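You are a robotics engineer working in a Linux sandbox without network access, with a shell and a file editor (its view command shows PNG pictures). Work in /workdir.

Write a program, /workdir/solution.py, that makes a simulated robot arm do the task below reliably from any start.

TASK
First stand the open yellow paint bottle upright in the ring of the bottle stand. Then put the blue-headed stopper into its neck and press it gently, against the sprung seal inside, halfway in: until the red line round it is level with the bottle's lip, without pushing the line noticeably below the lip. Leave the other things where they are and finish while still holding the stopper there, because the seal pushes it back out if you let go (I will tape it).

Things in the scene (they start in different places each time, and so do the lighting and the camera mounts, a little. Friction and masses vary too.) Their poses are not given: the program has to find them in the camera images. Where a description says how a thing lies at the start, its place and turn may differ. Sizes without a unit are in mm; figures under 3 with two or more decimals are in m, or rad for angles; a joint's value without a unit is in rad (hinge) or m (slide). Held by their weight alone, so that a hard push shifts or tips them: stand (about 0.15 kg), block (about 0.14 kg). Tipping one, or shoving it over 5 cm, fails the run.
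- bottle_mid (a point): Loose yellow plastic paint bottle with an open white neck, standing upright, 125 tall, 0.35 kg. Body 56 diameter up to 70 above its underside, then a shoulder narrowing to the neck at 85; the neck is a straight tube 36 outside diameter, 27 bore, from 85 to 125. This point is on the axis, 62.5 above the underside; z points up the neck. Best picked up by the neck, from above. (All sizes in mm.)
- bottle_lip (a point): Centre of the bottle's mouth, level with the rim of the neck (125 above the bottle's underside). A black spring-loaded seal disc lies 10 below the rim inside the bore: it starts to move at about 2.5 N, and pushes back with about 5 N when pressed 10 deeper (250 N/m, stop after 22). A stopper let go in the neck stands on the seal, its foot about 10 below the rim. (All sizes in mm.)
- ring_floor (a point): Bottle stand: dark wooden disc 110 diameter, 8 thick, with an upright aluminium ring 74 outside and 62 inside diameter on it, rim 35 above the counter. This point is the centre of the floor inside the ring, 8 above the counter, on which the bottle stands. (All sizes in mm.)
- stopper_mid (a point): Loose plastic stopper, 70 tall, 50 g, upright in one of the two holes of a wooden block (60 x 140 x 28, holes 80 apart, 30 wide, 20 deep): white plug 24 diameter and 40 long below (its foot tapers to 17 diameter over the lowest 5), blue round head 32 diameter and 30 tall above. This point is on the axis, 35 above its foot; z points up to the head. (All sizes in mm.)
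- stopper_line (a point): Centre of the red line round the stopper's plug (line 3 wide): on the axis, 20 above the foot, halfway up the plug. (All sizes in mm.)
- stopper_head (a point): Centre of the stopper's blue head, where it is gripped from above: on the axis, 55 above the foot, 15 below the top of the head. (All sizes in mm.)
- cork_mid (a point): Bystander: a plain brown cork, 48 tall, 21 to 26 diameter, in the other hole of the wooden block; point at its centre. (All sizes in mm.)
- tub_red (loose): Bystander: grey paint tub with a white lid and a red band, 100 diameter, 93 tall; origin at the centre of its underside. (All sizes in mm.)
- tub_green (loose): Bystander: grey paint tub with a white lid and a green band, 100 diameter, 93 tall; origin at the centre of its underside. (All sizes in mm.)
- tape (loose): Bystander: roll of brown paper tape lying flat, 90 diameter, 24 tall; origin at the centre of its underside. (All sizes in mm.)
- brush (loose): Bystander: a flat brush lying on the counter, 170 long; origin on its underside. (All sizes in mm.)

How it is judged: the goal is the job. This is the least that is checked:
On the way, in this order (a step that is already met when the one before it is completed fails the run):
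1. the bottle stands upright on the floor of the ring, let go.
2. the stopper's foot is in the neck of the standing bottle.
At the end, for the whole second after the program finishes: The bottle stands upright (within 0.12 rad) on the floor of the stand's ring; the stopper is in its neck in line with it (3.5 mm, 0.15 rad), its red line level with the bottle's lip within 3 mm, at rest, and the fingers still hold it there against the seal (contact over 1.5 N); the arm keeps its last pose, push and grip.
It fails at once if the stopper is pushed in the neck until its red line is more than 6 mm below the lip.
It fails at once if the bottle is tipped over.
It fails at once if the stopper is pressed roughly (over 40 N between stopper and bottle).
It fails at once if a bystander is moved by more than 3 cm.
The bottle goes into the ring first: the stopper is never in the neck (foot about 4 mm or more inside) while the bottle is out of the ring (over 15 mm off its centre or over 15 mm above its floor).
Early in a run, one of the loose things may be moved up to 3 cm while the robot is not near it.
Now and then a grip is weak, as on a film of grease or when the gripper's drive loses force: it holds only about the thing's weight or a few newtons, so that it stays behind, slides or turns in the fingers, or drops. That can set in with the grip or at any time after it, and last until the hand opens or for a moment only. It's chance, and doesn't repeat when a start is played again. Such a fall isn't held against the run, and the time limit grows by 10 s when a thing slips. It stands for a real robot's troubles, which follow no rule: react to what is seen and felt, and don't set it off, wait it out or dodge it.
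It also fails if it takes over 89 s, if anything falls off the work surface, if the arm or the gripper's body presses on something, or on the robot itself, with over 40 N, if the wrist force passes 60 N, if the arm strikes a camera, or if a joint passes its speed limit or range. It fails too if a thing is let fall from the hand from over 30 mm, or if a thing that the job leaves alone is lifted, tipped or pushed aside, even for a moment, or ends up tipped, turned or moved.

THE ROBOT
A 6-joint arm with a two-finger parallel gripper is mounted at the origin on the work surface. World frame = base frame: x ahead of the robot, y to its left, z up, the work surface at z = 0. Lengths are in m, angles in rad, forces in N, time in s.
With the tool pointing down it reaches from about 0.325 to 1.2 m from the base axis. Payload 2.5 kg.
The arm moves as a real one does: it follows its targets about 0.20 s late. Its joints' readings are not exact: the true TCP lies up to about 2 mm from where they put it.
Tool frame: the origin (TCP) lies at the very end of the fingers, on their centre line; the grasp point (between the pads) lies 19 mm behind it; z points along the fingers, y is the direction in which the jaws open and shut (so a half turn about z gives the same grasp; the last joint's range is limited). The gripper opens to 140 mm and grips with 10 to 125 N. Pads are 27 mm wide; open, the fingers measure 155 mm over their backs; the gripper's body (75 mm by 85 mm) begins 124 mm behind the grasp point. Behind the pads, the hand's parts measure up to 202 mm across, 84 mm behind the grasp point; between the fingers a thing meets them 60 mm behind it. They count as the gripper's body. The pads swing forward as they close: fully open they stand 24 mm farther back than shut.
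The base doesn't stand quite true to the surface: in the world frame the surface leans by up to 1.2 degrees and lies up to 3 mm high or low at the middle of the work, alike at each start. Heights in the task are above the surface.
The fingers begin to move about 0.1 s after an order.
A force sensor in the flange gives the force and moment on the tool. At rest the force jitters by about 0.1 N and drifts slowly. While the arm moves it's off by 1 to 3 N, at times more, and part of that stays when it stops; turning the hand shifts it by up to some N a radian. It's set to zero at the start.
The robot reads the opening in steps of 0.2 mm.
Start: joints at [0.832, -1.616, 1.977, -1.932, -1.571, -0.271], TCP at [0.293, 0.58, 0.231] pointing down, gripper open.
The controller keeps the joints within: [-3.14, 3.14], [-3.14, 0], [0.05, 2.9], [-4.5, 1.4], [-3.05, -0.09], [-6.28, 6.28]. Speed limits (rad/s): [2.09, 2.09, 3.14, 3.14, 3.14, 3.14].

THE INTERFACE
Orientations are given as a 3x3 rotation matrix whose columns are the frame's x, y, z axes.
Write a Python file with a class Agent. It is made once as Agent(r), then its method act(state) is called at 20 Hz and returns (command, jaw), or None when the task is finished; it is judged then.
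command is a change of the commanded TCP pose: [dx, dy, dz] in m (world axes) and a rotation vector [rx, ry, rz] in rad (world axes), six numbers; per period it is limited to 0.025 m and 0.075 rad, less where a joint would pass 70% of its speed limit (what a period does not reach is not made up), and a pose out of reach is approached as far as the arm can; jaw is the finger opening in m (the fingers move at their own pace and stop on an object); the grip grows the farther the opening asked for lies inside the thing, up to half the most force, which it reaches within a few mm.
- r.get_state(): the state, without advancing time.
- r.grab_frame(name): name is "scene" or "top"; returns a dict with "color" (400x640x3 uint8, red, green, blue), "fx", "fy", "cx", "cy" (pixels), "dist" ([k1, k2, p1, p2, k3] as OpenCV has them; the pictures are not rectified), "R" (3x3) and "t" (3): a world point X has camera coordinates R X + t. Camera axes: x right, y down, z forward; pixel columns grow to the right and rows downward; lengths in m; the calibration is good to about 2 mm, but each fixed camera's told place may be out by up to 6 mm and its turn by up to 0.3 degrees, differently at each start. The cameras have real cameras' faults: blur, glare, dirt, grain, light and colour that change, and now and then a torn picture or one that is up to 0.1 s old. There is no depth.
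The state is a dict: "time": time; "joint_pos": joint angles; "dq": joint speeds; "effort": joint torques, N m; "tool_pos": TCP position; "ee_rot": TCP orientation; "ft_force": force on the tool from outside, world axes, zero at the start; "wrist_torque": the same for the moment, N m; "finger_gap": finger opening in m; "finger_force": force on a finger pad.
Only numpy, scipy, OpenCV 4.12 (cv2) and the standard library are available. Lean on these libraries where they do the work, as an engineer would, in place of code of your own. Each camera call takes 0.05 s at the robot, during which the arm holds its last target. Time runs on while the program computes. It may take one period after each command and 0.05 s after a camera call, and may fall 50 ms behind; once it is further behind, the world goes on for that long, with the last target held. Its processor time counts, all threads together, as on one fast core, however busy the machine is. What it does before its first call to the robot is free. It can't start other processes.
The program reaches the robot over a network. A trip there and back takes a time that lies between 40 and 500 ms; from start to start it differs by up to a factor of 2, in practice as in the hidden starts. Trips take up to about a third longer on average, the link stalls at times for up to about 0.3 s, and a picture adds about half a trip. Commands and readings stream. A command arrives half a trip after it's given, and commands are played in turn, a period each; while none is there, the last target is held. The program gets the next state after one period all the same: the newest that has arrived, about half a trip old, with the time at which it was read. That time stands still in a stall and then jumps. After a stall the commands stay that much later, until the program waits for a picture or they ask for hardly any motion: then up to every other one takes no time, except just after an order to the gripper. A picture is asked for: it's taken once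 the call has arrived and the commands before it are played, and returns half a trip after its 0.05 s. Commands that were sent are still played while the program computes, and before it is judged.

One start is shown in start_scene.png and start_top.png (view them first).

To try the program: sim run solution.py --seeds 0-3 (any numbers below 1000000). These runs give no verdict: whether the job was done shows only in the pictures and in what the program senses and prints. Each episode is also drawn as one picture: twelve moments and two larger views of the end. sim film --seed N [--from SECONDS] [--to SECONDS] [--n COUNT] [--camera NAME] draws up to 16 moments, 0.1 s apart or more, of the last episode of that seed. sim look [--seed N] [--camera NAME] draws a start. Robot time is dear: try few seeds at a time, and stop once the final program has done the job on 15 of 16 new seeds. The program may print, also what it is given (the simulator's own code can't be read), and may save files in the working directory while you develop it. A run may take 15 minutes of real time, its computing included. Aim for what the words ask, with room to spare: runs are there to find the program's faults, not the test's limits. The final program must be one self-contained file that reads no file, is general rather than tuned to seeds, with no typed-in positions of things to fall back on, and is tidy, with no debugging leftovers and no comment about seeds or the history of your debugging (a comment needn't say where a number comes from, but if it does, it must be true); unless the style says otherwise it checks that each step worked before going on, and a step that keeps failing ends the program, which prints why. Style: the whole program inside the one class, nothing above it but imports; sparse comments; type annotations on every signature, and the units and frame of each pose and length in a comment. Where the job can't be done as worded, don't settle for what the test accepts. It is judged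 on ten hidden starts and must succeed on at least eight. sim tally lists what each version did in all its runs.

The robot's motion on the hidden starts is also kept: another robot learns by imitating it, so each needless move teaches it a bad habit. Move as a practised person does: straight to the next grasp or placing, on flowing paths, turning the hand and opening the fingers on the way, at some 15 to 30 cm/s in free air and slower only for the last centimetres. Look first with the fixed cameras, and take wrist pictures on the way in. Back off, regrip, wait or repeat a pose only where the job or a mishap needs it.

View /workdir/start_scene.png

View /workdir/start_top.png

```bash
cd /workdir; ls -la; sim --help; nproc; python3 -c "import cv2, scipy; print(cv2.__version__, scipy.__version__)"; python3 -c "import matplotlib"
```

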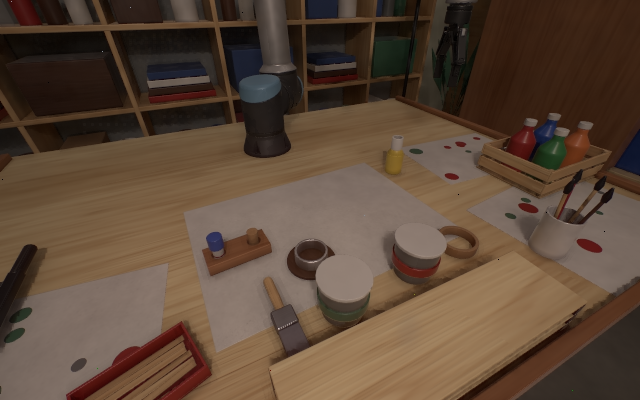

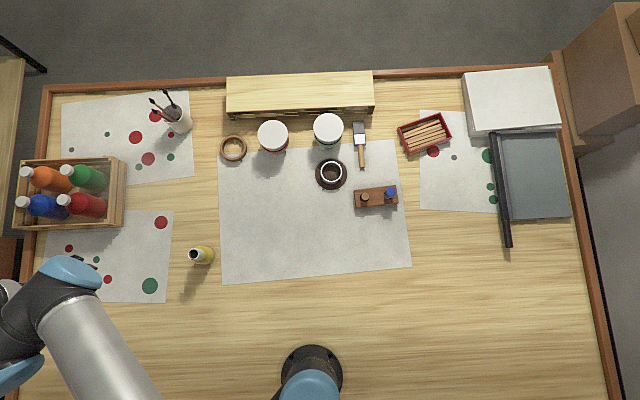

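```text
total 736
drwxr-xr-x  3 agent agent   4096 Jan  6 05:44 .
drwxr-xr-x 23 root  root    4096 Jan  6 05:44 ..
drwxr-xr-x  2 agent agent   4096 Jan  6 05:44 pics
-rw-r--r--  1 agent agent 264034 Jan  1  1970 start_scene.png
-rw-r--r--  1 agent agent 471730 Jan  1  1970 start_top.png
usage: sim [-h] {run,look,film,tally} ...

positional arguments:
  {run,look,film,tally}

options:
  -h, --help            show this help message and exit
4
4.12.0 1.16.1
Traceback (most recent call last):
  File "<string>", line 1, in <module>
    import matplotlib
ModuleNotFoundError: No module named 'matplotlib'
```

```bash
cd /workdir; for c in run look film tally; do sim $c --help; done; ls pics; sim tally
```

```bash
cd /workdir; time sim look --seed 1; sim look --seed 2 --camera top; ls -la pics
```

```text
usage: sim run [-h] [--seeds SEEDS] [--film] program

positional arguments:
  program

options:
  -h, --help     show this help message and exit
  --seeds SEEDS
  --film
usage: sim look [-h] [--seed SEED] [--camera CAMERA]

options:
  -h, --help       show this help message and exit
  --seed SEED
  --camera CAMERA
usage: sim film [-h] [--seed SEED] [--from START] [--to STOP] [--n N]
                [--camera CAMERA]

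options:
  -h, --help       show this help message and exit
  --seed SEED
  --from START
  --to STOP
  --n N
  --camera CAMERA
usage: sim tally [-h] [program]

positional arguments:
  program

options:
  -h, --help  show this help message and exit
no runs yet
```

```text
picture: /workdir/pics/look_1.png
picture: /workdir/pics/look_2.png
total 788
drwxr-xr-x 2 agent agent   4096 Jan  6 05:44 .
drwxr-xr-x 3 agent agent   4096 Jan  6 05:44 ..
-rw-r--r-- 1 agent agent 293569 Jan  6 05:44 look_1.png
-rw-r--r-- 1 agent agent 501048 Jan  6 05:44 look_2.png

real	0m2.735s
user	0m0.026s
sys	0m0.000s
```

View /workdir/pics/look_1.png

View /workdir/pics/look_2.png

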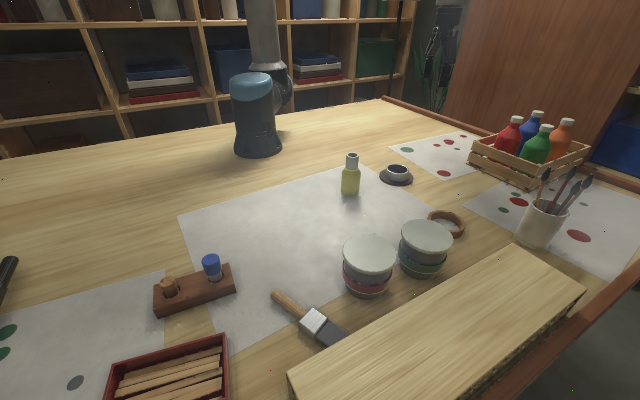

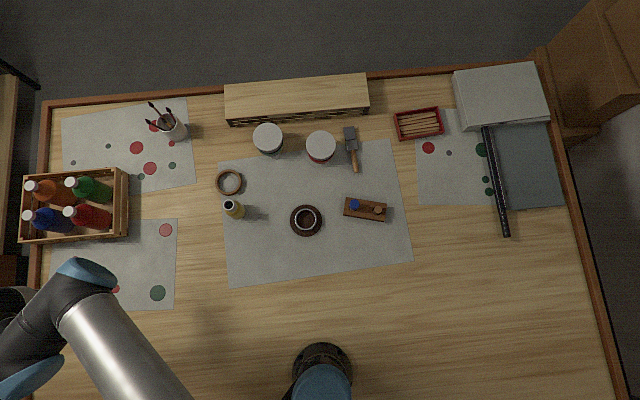

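```bash
cd /workdir; mkdir -p dev data; cat > dev/cap.py <<'E'
import numpy as np, pickle, time, os
class Agent:
    def __init__(s, r):
        s.r=r
    def act(s, st):
        fr=[]
        for i in range(3):
            for n in ("top","scene"):
                f=s.r.grab_frame(n); f=dict(f); f['name']=n; fr.append(f)
                print(n, s.r.get_state()['time'], end='; ')
        k=len(os.listdir('/workdir/data'))
        pickle.dump((st,fr),open(f'/workdir/data/cap_{time.time_ns()}.pkl','wb'))
        print()
        if k==0:
            print(st)
            for f in fr[:2]: print({k:v for k,v in f.items() if k!='color'})
        return None
E
time sim run dev/cap.py --seeds 0-3; ls data pics
```

```text
seed 0: ran (2.74 s)
  peaks (forces smoothed over 0.04 s; joint_speed as a share of its limit): {'wrist_N': 0.03, 'joint_speed': 0.0}
  printed:
    top 0.175; scene 0.4083; top 0.6583; scene 0.9; top 1.1333; scene 1.3833; 
seed 1: ran (2.8 s)
  peaks (forces smoothed over 0.04 s; joint_speed as a share of its limit): {'wrist_N': 0.03, 'joint_speed': 0.0}
  printed:
    top 0.1917; scene 0.4417; top 0.6833; scene 0.9333; top 1.1833; scene 1.4333; 
seed 2: ran (2.61 s)
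  peaks (forces smoothed over 0.04 s; joint_speed as a share of its limit): {'wrist_N': 0.03, 'joint_speed': 0.0}
  printed:
    top 0.1583; scene 0.3833; top 0.5917; scene 0.8167; top 1.0333; scene 1.2583; 
    {'time': 0.0, 'joint_pos': array([ 0.83200489, -1.61629832,  1.97740256, -1.93189937, -1.57080116,
           -0.2709957 ]), 'dq': array([-0.00034883, -0.00049321,  0.00065543,  0.00018158,  0.00062813,
           -0.00092818]), 'effort': array([-2.38170944e-01, -4.04350564e+01, -4.46138445e+01, -4.32931416e+00,
           -1.21982398e-02, -4.83767713e-02]), 'tool_pos': array([0.29310732, 0.58017588, 0.23121081]), 'ee_rot': array([[ 4.50919939e-01,  8.92564400e-01,  2.76764561e-06],
           [ 8.92564400e-01, -4.50919939e-01, -4.14224166e-06],
           [-2.44923086e-06,  4.33812130e-06, -1.00000000e+00]]), 'ft_force': array([0., 0., 0.]), 'wrist_torque': array([-7.87376405e-05,  7.45147460e-04,  5.61910821e-04]), 'finger_force': 0.0, 'finger_gap': 0.14007}
    {'fx': 366.73, 'fy': 366.79, 'cx': 320.78, 'cy': 191.74, 'dist': array([-3.283e-02,  3.659e-02, -2.300e-04,  3.000e-05, -1.260e-02]), 'R': array([[-0.09786817, -0.99519163, -0.00392858],
           [-0.97073877,  0.09633179, -0.21996913],
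           [ 0.21928988, -0.01771435, -0.97549892]]), 't': array([0.00510009, 0.57602362, 1.14427829]), 'name': 'top'}
    {'fx': 280.5925925925926, 'fy': 280.5925925925926, 'cx': 319.5, 'cy': 199.5, 'dist': array([ 0.003 , -0.0001,  0.    ,  0.    ,  0.    ]), 'R': array([[ 0.43026494,  0.90258987, -0.01426938],
           [ 0.53489441, -0.26765408, -0.80140455],
           [-0.72715889,  0.33718367, -0.59795244]]), 't': array([-0.19279795, -0.2436245 ,  1.14124619]), 'name': 'scene'}
seed 3: ran (2.33 s)
  peaks (forces smoothed over 0.04 s; joint_speed as a share of its limit): {'wrist_N': 0.03, 'joint_speed': 0.0}
  printed:
    top 0.1333; scene 0.3083; top 0.475; scene 0.65; top 0.825; scene 0.9917; 
4 run
data:
cap_1799214307904140172.pkl
cap_1799214307914050739.pkl
cap_1799214308701525704.pkl
cap_1799214309147930823.pkl

pics:
look_1.png
look_2.png

real	0m7.206s
user	0m0.025s
sys	0m0.004s
```

```bash
cd /workdir; sed -i 's/range(3)/range(2)/' dev/cap.py; sim run dev/cap.py --seeds 4-15 | grep -c ran; cat > dev/v.py <<'E'
import pickle,glob,cv2,numpy as np
fs=sorted(glob.glob('/workdir/data/cap*.pkl'))
T=[];S=[]
for f in fs:
    st,fr=pickle.load(open(f,'rb'))
    for k in (0,1):
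        c=fr[k]; print(c['name'],np.round(-c['R'].T@c['t'],3),c['fx'],c['cx'],c['cy'],c['dist'],end=' | ')
    print()
    T.append(fr[0]['color'][90:320,140:460,::-1]); S.append(fr[1]['color'][110:360,120:520,::-1])
cv2.imwrite('/workdir/pics/T.png',np.vstack([np.hstack(T[i:i+4]) for i in range(0,16,4)]))
cv2.imwrite('/workdir/pics/S.png',np.vstack([np.hstack(S[i:i+4]) for i in range(0,16,4)]))
E
python3 dev/v.py
```

View /workdir/pics/T.png

View /workdir/pics/S.png

```text
12
top [ 0.309 -0.03   1.243] 366.73 320.78 191.74 [-3.283e-02  3.659e-02 -2.300e-04  3.000e-05 -1.260e-02] | scene [ 1.043 -0.276  0.484] 280.5925925925926 319.5 199.5 [ 0.003  -0.0001  0.      0.      0.    ] | 
top [ 0.297 -0.047  1.238] 366.73 320.78 191.74 [-3.283e-02  3.659e-02 -2.300e-04  3.000e-05 -1.260e-02] | scene [ 1.026 -0.303  0.46 ] 280.5925925925926 319.5 199.5 [ 0.003  -0.0001  0.      0.      0.    ] | 
top [ 0.322 -0.047  1.244] 366.73 320.78 191.74 [-3.283e-02  3.659e-02 -2.300e-04  3.000e-05 -1.260e-02] | scene [ 1.042 -0.291  0.486] 280.5925925925926 319.5 199.5 [ 0.003  -0.0001  0.      0.      0.    ] | 
top [ 0.315 -0.057  1.216] 366.73 320.78 191.74 [-3.283e-02  3.659e-02 -2.300e-04  3.000e-05 -1.260e-02] | scene [ 1.024 -0.282  0.499] 280.5925925925926 319.5 199.5 [ 0.003  -0.0001  0.      0.      0.    ] | 
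top [ 0.298 -0.06   1.241] 366.73 320.78 191.74 [-3.283e-02  3.659e-02 -2.300e-04  3.000e-05 -1.260e-02] | scene [ 1.04  -0.266  0.485] 280.5925925925926 319.5 199.5 [ 0.003  -0.0001  0.      0.      0.    ] | 
top [ 0.307 -0.035  1.229] 366.73 320.78 191.74 [-3.283e-02  3.659e-02 -2.300e-04  3.000e-05 -1.260e-02] | scene [ 1.03  -0.294  0.484] 280.5925925925926 319.5 199.5 [ 0.003  -0.0001  0.      0.      0.    ] | 
top [ 0.334 -0.061  1.231] 366.73 320.78 191.74 [-3.283e-02  3.659e-02 -2.300e-04  3.000e-05 -1.260e-02] | scene [ 1.026 -0.288  0.491] 280.5925925925926 319.5 199.5 [ 0.003  -0.0001  0.      0.      0.    ] | 
top [ 0.294 -0.056  1.222] 366.73 320.78 191.74 [-3.283e-02  3.659e-02 -2.300e-04  3.000e-05 -1.260e-02] | scene [ 1.018 -0.299  0.46 ] 280.5925925925926 319.5 199.5 [ 0.003  -0.0001  0.      0.      0.    ] | 
top [ 0.308 -0.048  1.242] 366.73 320.78 191.74 [-3.283e-02  3.659e-02 -2.300e-04  3.000e-05 -1.260e-02] | scene [ 1.031 -0.275  0.471] 280.5925925925926 319.5 199.5 [ 0.003  -0.0001  0.      0.      0.    ] | 
top [ 0.334 -0.057  1.248] 366.73 320.78 191.74 [-3.283e-02  3.659e-02 -2.300e-04  3.000e-05 -1.260e-02] | scene [ 1.027 -0.277  0.483] 280.5925925925926 319.5 199.5 [ 0.003  -0.0001  0.      0.      0.    ] | 
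top [ 0.329 -0.039  1.233] 366.73 320.78 191.74 [-3.283e-02  3.659e-02 -2.300e-04  3.000e-05 -1.260e-02] | scene [ 1.057 -0.283  0.459] 280.5925925925926 319.5 199.5 [ 0.003  -0.0001  0.      0.      0.    ] | 
top [ 0.304 -0.055  1.248] 366.73 320.78 191.74 [-3.283e-02  3.659e-02 -2.300e-04  3.000e-05 -1.260e-02] | scene [ 1.019 -0.266  0.484] 280.5925925925926 319.5 199.5 [ 0.003  -0.0001  0.      0.      0.    ] | 
top [ 0.317 -0.04   1.231] 366.73 320.78 191.74 [-3.283e-02  3.659e-02 -2.300e-04  3.000e-05 -1.260e-02] | scene [ 1.03  -0.276  0.494] 280.5925925925926 319.5 199.5 [ 0.003  -0.0001  0.      0.      0.    ] | 
top [ 0.328 -0.047  1.235] 366.73 320.78 191.74 [-3.283e-02  3.659e-02 -2.300e-04  3.000e-05 -1.260e-02] | scene [ 1.043 -0.292  0.478] 280.5925925925926 319.5 199.5 [ 0.003  -0.0001  0.      0.      0.    ] | 
top [ 0.332 -0.05   1.244] 366.73 320.78 191.74 [-3.283e-02  3.659e-02 -2.300e-04  3.000e-05 -1.260e-02] | scene [ 1.048 -0.281  0.488] 280.5925925925926 319.5 199.5 [ 0.003  -0.0001  0.      0.      0.    ] | 
top [ 0.305 -0.043  1.243] 366.73 320.78 191.74 [-3.283e-02  3.659e-02 -2.300e-04  3.000e-05 -1.260e-02] | scene [ 1.026 -0.307  0.47 ] 280.5925925925926 319.5 199.5 [ 0.003  -0.0001  0.      0.      0.    ] |
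```

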